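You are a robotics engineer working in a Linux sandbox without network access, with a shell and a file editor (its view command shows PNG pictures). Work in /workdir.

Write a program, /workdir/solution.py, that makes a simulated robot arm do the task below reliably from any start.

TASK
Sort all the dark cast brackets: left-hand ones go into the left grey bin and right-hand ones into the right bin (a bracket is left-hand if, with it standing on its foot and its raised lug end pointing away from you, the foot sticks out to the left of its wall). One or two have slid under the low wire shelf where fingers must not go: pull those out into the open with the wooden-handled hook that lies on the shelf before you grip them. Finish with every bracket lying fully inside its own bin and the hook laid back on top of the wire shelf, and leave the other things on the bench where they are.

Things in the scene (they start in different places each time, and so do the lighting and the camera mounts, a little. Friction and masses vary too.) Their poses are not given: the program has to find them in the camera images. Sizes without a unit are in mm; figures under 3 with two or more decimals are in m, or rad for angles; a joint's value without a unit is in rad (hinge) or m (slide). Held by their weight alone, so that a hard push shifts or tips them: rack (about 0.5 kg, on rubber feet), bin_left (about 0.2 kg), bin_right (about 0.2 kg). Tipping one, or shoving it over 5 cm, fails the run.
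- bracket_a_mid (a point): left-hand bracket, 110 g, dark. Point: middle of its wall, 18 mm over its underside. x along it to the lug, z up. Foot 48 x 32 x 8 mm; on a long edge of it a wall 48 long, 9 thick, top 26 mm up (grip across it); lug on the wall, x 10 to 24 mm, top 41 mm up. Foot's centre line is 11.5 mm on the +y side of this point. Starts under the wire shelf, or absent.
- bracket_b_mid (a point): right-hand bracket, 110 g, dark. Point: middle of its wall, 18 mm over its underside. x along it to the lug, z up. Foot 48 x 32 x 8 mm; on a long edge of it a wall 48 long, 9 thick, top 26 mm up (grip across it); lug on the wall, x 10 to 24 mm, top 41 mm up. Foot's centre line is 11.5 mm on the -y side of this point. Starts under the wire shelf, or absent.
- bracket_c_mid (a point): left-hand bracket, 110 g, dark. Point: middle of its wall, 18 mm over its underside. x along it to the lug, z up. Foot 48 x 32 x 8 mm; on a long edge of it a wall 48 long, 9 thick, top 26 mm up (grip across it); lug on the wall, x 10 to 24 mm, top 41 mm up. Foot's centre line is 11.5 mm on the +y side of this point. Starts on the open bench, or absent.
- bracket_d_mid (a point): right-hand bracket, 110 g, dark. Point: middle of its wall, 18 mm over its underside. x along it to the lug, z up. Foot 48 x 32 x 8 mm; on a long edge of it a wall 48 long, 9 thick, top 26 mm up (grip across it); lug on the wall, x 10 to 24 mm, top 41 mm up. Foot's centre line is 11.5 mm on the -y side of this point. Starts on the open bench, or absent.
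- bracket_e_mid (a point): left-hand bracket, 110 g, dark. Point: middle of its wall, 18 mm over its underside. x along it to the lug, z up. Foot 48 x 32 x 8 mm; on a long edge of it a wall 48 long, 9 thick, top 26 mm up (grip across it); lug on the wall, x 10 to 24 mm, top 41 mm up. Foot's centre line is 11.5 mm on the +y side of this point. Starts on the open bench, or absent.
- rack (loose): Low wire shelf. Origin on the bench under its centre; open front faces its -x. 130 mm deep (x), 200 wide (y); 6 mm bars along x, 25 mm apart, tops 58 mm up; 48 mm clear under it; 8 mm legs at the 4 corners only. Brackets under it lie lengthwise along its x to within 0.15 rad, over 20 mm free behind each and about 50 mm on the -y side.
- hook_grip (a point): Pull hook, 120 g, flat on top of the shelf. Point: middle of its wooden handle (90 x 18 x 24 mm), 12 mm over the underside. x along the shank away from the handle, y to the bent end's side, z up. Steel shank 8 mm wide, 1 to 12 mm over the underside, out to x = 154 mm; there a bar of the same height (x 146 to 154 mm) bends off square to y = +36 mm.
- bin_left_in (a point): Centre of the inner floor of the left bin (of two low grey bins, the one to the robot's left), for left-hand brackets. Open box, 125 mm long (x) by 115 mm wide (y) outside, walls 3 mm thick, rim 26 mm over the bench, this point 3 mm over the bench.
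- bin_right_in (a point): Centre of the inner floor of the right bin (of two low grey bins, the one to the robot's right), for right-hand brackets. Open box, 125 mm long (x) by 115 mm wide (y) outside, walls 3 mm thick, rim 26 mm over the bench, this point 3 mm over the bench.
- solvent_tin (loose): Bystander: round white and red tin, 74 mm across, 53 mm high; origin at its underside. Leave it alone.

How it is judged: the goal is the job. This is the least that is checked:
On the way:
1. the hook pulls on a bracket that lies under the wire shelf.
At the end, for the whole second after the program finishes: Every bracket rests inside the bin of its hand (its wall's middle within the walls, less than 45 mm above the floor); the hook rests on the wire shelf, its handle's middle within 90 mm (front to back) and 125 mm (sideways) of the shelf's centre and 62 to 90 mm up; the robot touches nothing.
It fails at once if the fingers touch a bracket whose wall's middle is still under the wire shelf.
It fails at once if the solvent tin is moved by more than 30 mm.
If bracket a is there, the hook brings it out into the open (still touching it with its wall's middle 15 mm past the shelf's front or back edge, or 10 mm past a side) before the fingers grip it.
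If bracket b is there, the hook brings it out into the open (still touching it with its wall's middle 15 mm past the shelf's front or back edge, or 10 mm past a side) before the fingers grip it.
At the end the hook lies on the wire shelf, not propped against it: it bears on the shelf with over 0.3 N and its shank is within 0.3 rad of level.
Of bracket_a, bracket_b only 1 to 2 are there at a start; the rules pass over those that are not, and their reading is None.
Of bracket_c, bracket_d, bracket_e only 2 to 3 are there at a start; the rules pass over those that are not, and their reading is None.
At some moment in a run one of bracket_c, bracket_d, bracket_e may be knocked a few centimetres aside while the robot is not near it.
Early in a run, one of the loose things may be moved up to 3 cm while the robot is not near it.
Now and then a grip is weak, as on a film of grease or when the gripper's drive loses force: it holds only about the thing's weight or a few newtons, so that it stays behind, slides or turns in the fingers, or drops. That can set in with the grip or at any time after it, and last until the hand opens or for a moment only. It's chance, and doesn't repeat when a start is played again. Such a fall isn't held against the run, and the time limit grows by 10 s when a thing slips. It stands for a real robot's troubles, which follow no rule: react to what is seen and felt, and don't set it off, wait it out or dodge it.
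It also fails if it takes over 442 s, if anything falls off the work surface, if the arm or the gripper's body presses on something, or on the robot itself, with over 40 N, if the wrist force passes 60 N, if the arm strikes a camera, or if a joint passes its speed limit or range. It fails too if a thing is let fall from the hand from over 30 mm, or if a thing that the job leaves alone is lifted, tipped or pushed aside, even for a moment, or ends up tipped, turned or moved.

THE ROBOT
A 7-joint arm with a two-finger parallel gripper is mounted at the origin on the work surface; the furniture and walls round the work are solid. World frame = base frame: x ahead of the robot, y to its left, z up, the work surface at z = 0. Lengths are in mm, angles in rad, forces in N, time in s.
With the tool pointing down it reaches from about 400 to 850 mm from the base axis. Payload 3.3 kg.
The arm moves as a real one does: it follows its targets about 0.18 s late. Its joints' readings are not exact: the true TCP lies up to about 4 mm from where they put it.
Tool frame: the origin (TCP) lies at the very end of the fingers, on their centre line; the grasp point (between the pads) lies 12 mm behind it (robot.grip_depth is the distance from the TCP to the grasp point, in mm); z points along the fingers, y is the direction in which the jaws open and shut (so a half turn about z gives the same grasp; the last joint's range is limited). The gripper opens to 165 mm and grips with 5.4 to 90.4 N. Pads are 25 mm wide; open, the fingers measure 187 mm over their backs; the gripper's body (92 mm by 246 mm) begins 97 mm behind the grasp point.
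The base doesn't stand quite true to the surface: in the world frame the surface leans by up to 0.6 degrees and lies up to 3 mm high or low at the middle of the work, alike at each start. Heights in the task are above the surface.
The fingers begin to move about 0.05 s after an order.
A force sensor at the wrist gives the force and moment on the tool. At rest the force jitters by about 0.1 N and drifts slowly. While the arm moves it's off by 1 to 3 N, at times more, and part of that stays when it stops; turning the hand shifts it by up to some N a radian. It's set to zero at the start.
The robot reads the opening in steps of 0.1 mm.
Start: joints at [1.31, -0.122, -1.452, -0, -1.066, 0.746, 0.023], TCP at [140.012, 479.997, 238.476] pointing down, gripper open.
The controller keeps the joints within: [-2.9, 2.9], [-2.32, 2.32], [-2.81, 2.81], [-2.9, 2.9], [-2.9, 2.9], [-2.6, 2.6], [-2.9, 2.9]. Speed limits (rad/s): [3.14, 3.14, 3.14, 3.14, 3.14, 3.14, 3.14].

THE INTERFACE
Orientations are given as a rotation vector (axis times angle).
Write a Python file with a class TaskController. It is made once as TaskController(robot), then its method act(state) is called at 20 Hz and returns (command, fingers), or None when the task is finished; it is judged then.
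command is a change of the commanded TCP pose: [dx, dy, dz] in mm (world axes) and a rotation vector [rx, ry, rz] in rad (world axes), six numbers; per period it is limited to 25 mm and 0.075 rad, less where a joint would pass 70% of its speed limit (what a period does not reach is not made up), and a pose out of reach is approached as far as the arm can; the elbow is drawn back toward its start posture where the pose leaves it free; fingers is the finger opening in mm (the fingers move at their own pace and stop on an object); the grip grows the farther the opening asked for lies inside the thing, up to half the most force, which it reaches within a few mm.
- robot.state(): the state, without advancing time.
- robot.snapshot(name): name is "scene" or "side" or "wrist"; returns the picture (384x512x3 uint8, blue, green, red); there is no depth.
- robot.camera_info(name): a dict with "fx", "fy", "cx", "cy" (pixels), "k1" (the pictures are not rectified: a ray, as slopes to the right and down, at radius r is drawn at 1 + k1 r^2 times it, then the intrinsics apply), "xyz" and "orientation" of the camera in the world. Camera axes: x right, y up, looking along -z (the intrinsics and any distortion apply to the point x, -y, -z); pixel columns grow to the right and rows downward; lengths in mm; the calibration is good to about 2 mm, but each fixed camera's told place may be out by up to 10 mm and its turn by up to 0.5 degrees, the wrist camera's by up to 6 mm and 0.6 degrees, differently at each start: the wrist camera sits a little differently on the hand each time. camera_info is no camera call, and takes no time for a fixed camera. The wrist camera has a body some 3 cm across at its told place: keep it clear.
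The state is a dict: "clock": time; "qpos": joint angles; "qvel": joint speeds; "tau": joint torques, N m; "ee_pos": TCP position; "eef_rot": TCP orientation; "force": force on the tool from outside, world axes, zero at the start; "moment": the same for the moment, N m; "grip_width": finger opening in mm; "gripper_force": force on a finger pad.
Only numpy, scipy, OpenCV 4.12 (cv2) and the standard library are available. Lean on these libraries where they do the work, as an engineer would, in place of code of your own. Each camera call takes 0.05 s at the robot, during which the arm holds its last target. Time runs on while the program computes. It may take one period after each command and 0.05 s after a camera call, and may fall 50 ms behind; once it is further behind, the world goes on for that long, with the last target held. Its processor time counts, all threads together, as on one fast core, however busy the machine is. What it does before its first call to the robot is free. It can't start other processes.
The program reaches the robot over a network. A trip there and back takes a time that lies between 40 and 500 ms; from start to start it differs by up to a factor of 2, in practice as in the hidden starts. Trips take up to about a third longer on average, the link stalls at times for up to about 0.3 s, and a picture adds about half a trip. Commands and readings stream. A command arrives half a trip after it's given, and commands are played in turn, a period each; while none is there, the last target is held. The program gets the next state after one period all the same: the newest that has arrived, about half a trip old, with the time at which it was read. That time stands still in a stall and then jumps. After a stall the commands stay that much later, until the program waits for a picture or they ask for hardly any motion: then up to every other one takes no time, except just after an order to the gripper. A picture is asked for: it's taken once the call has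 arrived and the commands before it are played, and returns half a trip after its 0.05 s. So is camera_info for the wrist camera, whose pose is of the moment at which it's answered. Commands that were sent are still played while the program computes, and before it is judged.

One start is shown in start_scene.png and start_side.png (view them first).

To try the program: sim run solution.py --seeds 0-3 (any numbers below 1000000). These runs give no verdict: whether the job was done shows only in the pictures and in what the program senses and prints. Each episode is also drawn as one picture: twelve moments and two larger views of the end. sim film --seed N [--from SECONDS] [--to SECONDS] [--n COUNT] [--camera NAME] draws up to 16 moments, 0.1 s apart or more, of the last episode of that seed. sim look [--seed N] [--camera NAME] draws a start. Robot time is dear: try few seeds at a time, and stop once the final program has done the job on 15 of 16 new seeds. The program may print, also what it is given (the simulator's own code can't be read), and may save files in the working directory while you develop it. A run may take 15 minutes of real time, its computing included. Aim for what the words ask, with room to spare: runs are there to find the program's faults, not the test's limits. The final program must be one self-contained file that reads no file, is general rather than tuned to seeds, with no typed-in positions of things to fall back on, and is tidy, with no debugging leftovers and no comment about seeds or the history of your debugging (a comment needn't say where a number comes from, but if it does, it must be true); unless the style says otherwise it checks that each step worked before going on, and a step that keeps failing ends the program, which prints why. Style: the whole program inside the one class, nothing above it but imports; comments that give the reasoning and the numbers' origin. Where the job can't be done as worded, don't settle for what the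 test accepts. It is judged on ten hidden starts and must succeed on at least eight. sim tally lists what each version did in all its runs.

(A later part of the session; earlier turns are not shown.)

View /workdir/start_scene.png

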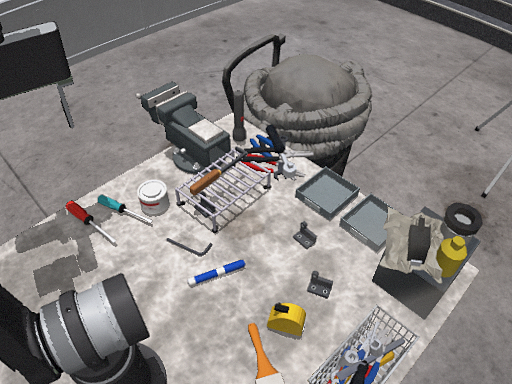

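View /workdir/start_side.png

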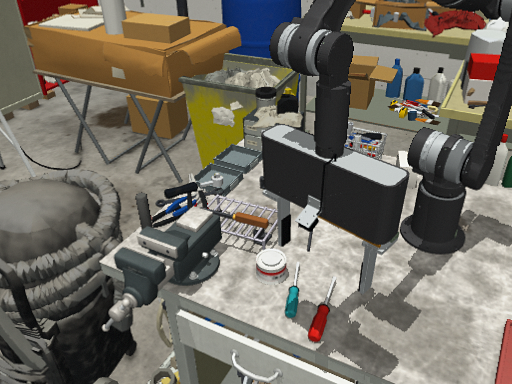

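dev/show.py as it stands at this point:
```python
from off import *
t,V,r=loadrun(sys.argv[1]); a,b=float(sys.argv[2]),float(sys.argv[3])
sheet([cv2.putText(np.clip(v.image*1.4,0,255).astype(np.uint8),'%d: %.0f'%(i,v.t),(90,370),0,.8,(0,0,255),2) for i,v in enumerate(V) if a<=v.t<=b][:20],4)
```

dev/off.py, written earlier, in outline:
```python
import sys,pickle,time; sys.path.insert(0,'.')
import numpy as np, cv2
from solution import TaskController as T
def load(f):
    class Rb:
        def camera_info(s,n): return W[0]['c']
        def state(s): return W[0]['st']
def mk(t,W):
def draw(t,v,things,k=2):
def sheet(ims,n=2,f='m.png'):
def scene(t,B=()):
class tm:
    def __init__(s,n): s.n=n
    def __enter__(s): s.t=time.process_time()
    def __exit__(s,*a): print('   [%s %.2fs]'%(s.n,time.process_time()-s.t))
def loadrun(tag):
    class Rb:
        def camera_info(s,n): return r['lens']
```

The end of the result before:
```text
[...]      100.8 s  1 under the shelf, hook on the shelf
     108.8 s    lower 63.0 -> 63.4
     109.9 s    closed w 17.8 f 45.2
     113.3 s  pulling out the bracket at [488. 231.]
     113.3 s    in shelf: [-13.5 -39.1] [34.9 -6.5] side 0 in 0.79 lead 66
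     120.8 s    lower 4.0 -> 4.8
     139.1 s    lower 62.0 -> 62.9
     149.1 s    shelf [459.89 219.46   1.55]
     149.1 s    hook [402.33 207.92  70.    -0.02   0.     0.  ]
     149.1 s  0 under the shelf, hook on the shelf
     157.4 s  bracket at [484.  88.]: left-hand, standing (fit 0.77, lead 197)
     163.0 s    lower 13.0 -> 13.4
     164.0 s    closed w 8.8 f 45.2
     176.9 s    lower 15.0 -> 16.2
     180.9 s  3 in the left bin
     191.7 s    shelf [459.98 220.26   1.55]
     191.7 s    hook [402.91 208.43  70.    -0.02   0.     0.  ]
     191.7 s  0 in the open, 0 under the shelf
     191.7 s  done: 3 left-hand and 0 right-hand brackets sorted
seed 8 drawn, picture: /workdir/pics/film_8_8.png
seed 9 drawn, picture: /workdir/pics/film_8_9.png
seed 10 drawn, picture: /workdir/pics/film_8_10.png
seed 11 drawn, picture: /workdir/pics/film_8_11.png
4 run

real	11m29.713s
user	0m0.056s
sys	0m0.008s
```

```bash
cd /workdir; python3 dev/show.py 1470 0 76; sim film --seed 10 --from 166 --to 186 --n 16 --camera scene; sim film --seed 10 --from 166 --to 186 --n 16 --camera wrist; ls data pics
```

View /workdir/m.png

```text
picture: /workdir/pics/part_1_10.png
picture: /workdir/pics/part_2_10.png
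data:
a2.pkl
b.pkl
r1382.pkl
r1470.pkl
r5353.pkl
r6212.pkl

pics:
film_1_0.png
film_2_2.png
film_3_0.png
film_4_2.png
film_8_10.png
film_8_11.png
film_8_8.png
film_8_9.png
look_24.png
look_25.png
look_26.png
look_27.png
look_28.png
look_29.png
look_30.png
look_31.png
look_32.png
look_33.png
look_34.png
look_35.png
part_0_2.png
part_1_10.png
part_2_10.png
```

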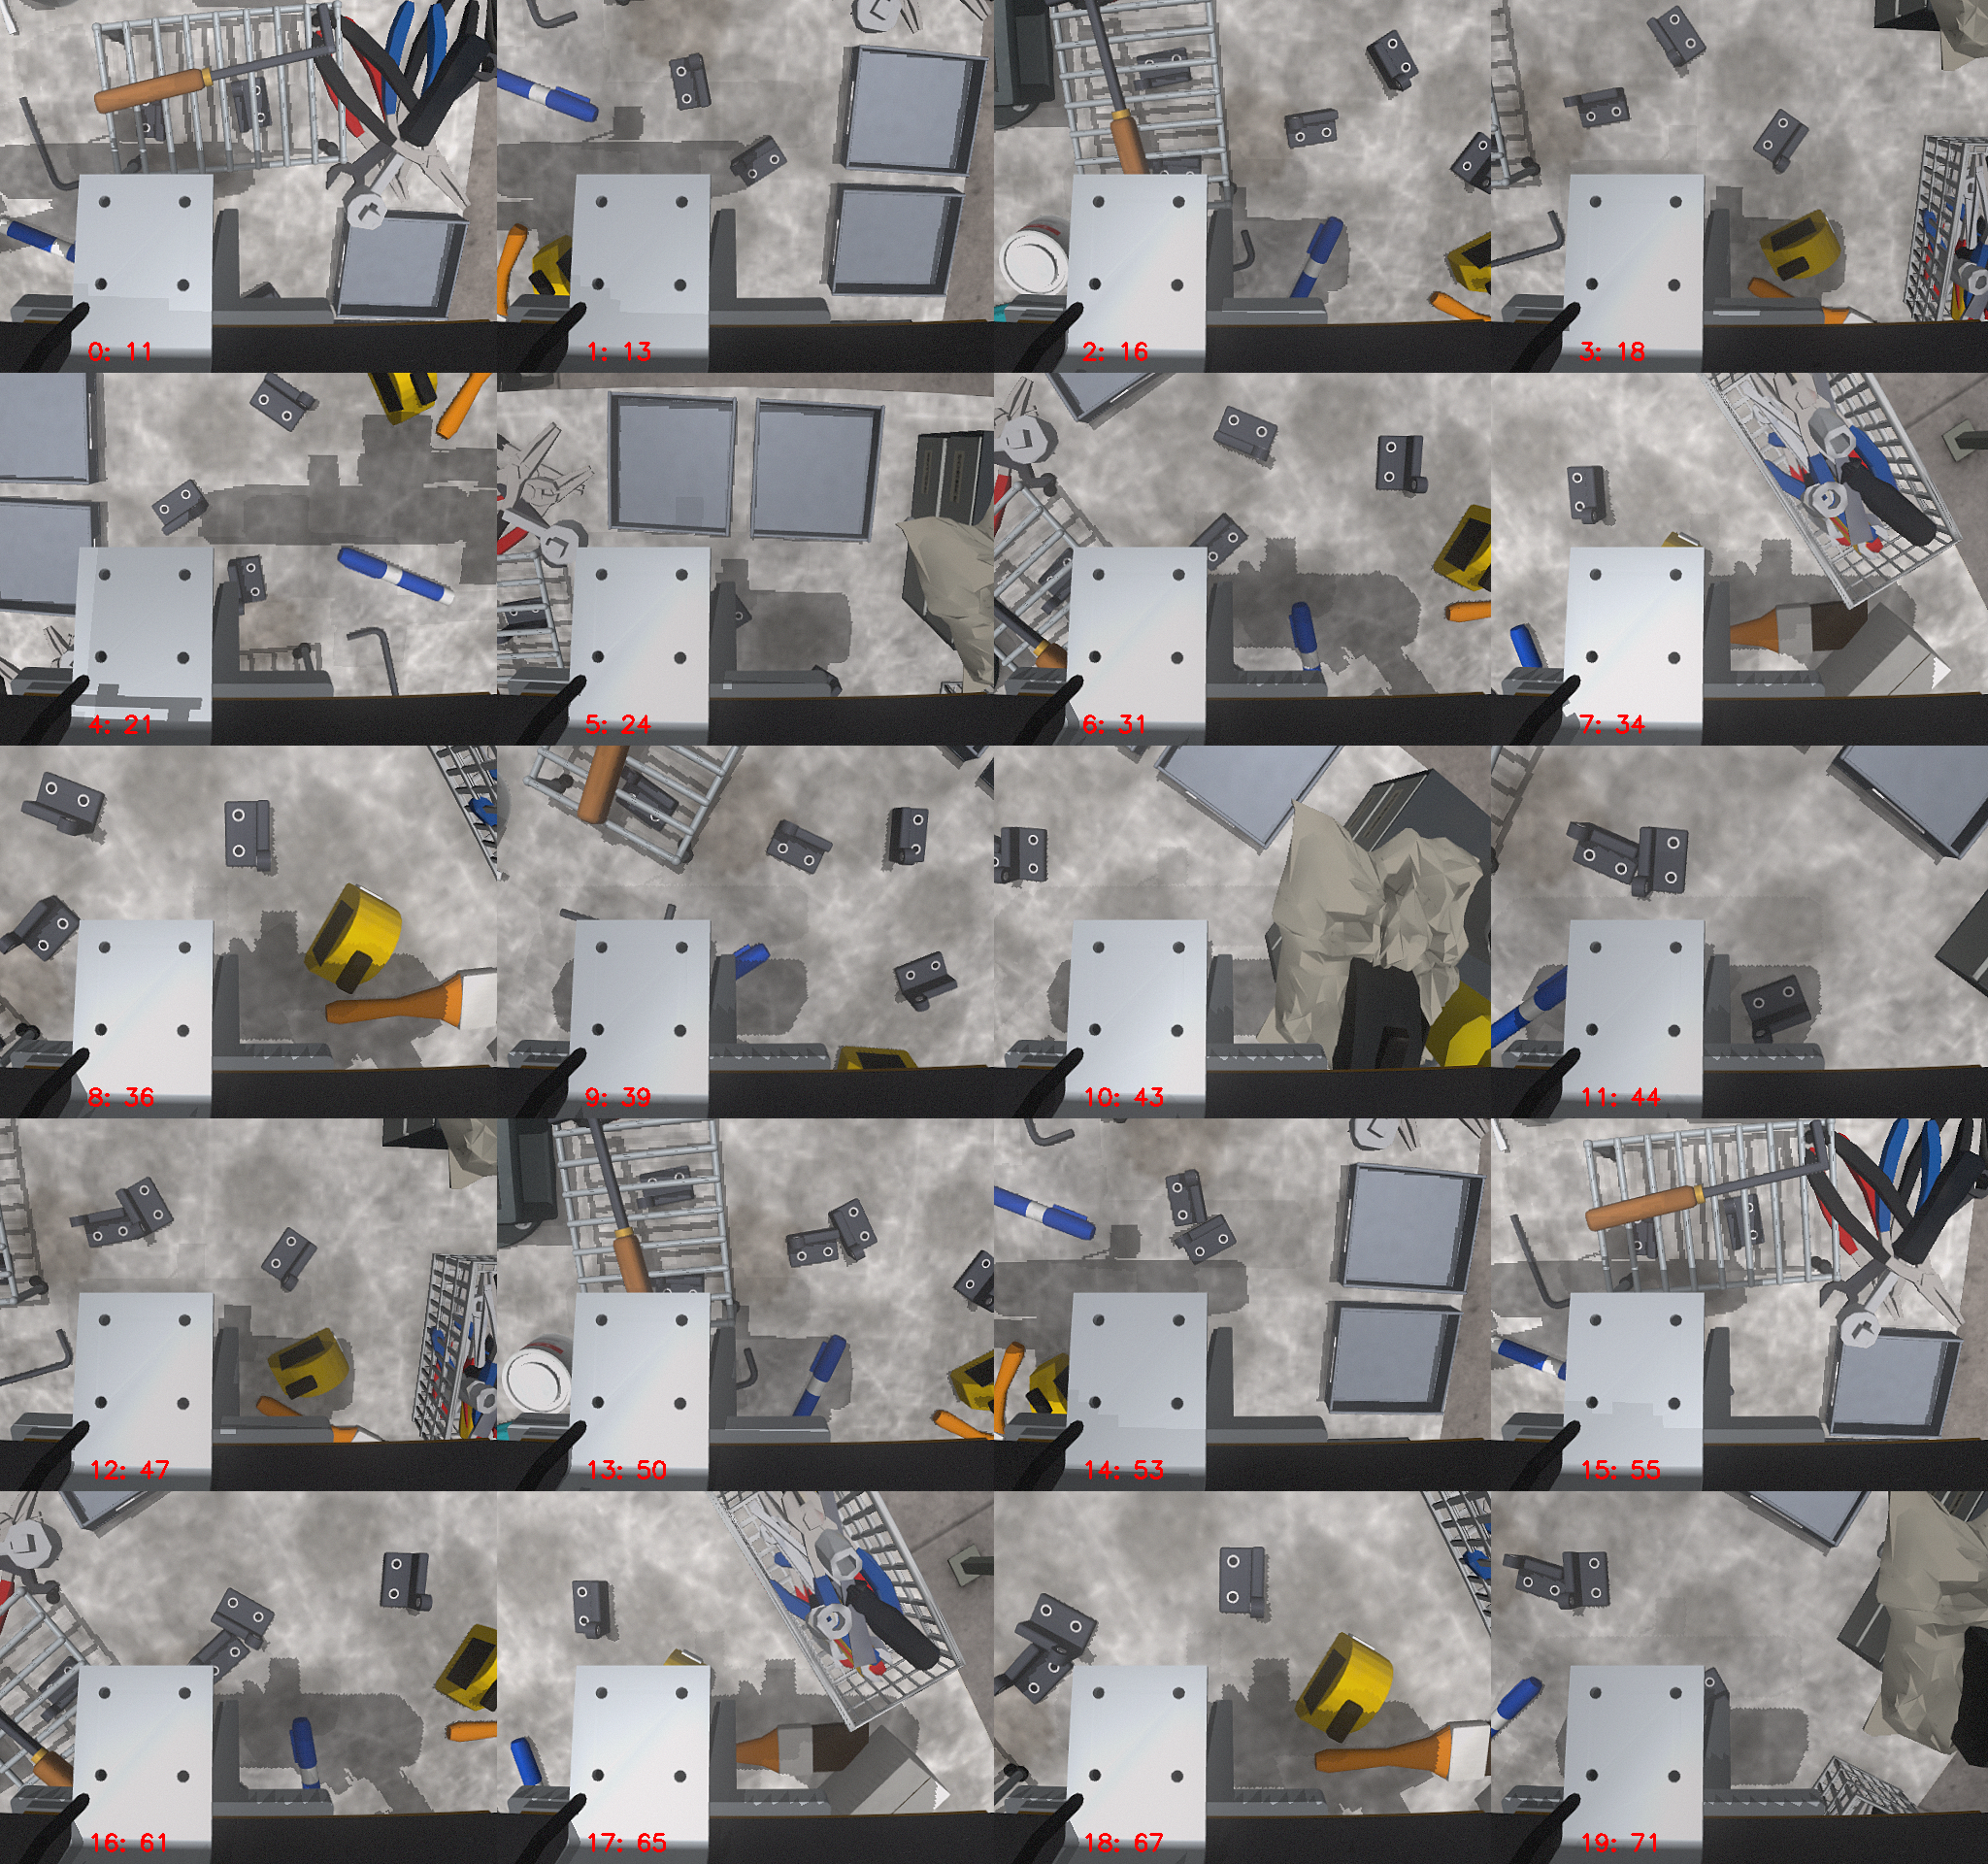

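View /workdir/pics/part_1_10.png

View /workdir/pics/part_2_10.png

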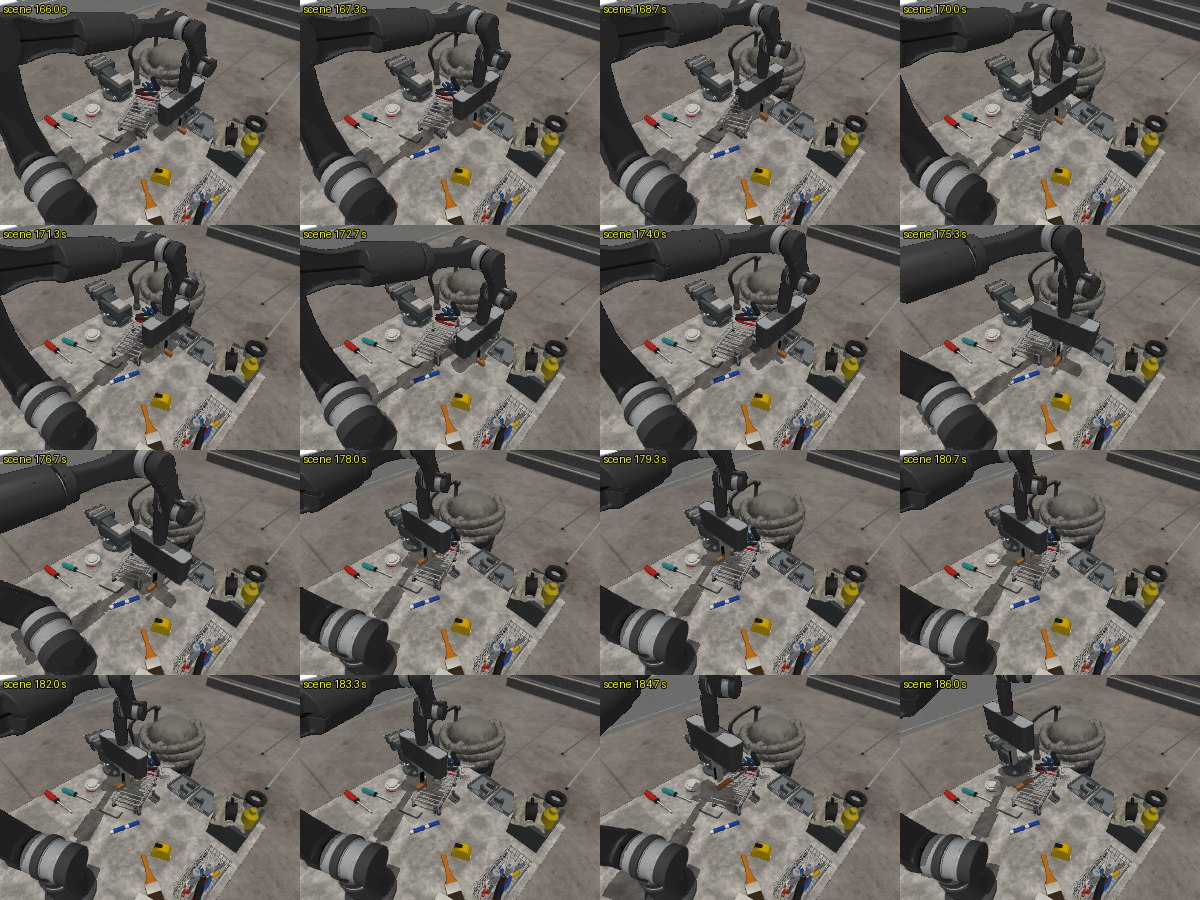

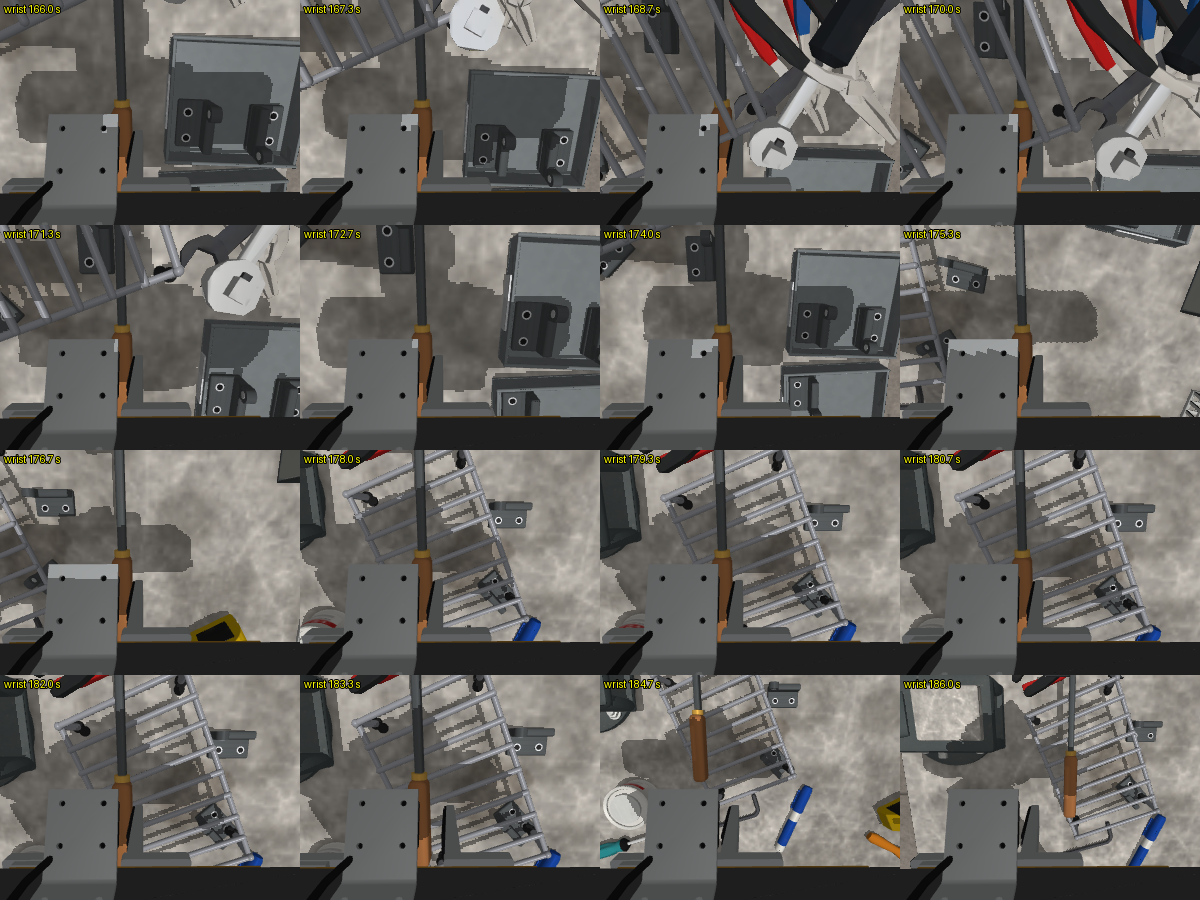

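```bash
cd /workdir; sim film --seed 10 --from 154.6 --to 158.2 --n 12 --camera wrist; python3 - <<'E'
import sys; sys.path.insert(0,'dev')
from off import *
for tag in ('1382','1470','5353','6212'):
    t,V,r=loadrun(tag); t.find_bins(V[5:6]); t.find_shelf(V[:6]); t.find_hook(V[:6])
    f=lambda parts,pose,vs:np.median(np.concatenate([v.blue[t.cover(v,parts,pose)&v.clear] for v in vs]))
    B=sum(t.find_brackets(V[:6]),[])
    print(tag,'bench %.3f shank %.3f bin %.3f bars %.3f wood %.2f'%(t.bench_blue,f(t.steel,t.hook,V[:6]),f(t.bin_shape,t.bins[0],V[:6]),f(t.bars,t.shelf,V[:6]),f(t.handle,t.hook,V[:6])),np.array([f(b.model.parts,b.pose,V[:6]) for b in B[:2]])*100)
    L=[t.bracket_evidence(v) for v in V[:6]]
    print([(round(float(c),2),p[:2].round().tolist()) for c,p in t.search(L,[t.box((-23,23),(-16,16),[0])],12,np.arange(0,np.pi,np.pi/8),10,36)])
    if tag=='1470': sheet([cv2.applyColorMap(np.clip(v.blue*1200+60,0,255).astype(np.uint8),cv2.COLORMAP_TURBO) for v in V[:12]],4)
E
```

View /workdir/pics/part_3_10.png

View /workdir/m.png

```text
picture: /workdir/pics/part_3_10.png
1382 bench -0.037 shank 0.161 bin 0.134 bars 0.060 wood -0.84 [15.1  15.82]
[(1.81, [411.0, -126.0]), (1.79, [435.0, 63.0]), (1.75, [501.0, -21.0]), (1.53, [483.0, 207.0]), (1.48, [390.0, 213.0]), (1.34, [492.0, 327.0]), (1.26, [699.0, 249.0]), (1.22, [537.0, 324.0]), (0.99, [615.0, -129.0]), (0.99, [603.0, -81.0])]
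1470 bench -0.033 shank 0.111 bin 0.138 bars 0.079 wood -0.65 [10.41  9.22]
[(1.55, [411.0, -111.0]), (1.54, [402.0, 198.0]), (1.44, [495.0, 204.0]), (1.43, [504.0, -15.0]), (1.32, [441.0, 63.0]), (1.22, [699.0, 249.0]), (1.07, [492.0, 330.0]), (0.99, [693.0, -135.0]), (0.99, [606.0, -96.0]), (0.98, [627.0, 6.0])]
5353 bench -0.114 shank 0.136 bin 0.118 bars 0.114 wood -0.79 [13.58 13.59]
[(1.74, [429.0, 57.0]), (1.71, [498.0, -27.0]), (1.59, [492.0, 219.0]), (1.46, [396.0, 210.0]), (1.16, [417.0, -54.0]), (1.1, [480.0, 330.0]), (1.08, [696.0, 246.0]), (1.02, [303.0, -132.0]), (1.01, [567.0, 264.0]), (1.0, [618.0, 63.0])]
6212 bench -0.040 shank 0.123 bin 0.157 bars 0.070 wood -0.82 [12.46 12.22]
[(1.71, [417.0, -117.0]), (1.65, [495.0, -24.0]), (1.53, [483.0, 231.0]), (1.23, [699.0, 249.0]), (1.18, [537.0, 321.0]), (1.15, [492.0, 321.0]), (1.0, [606.0, -105.0]), (0.99, [609.0, -63.0]), (0.98, [609.0, 9.0]), (0.97, [606.0, -141.0])]
```

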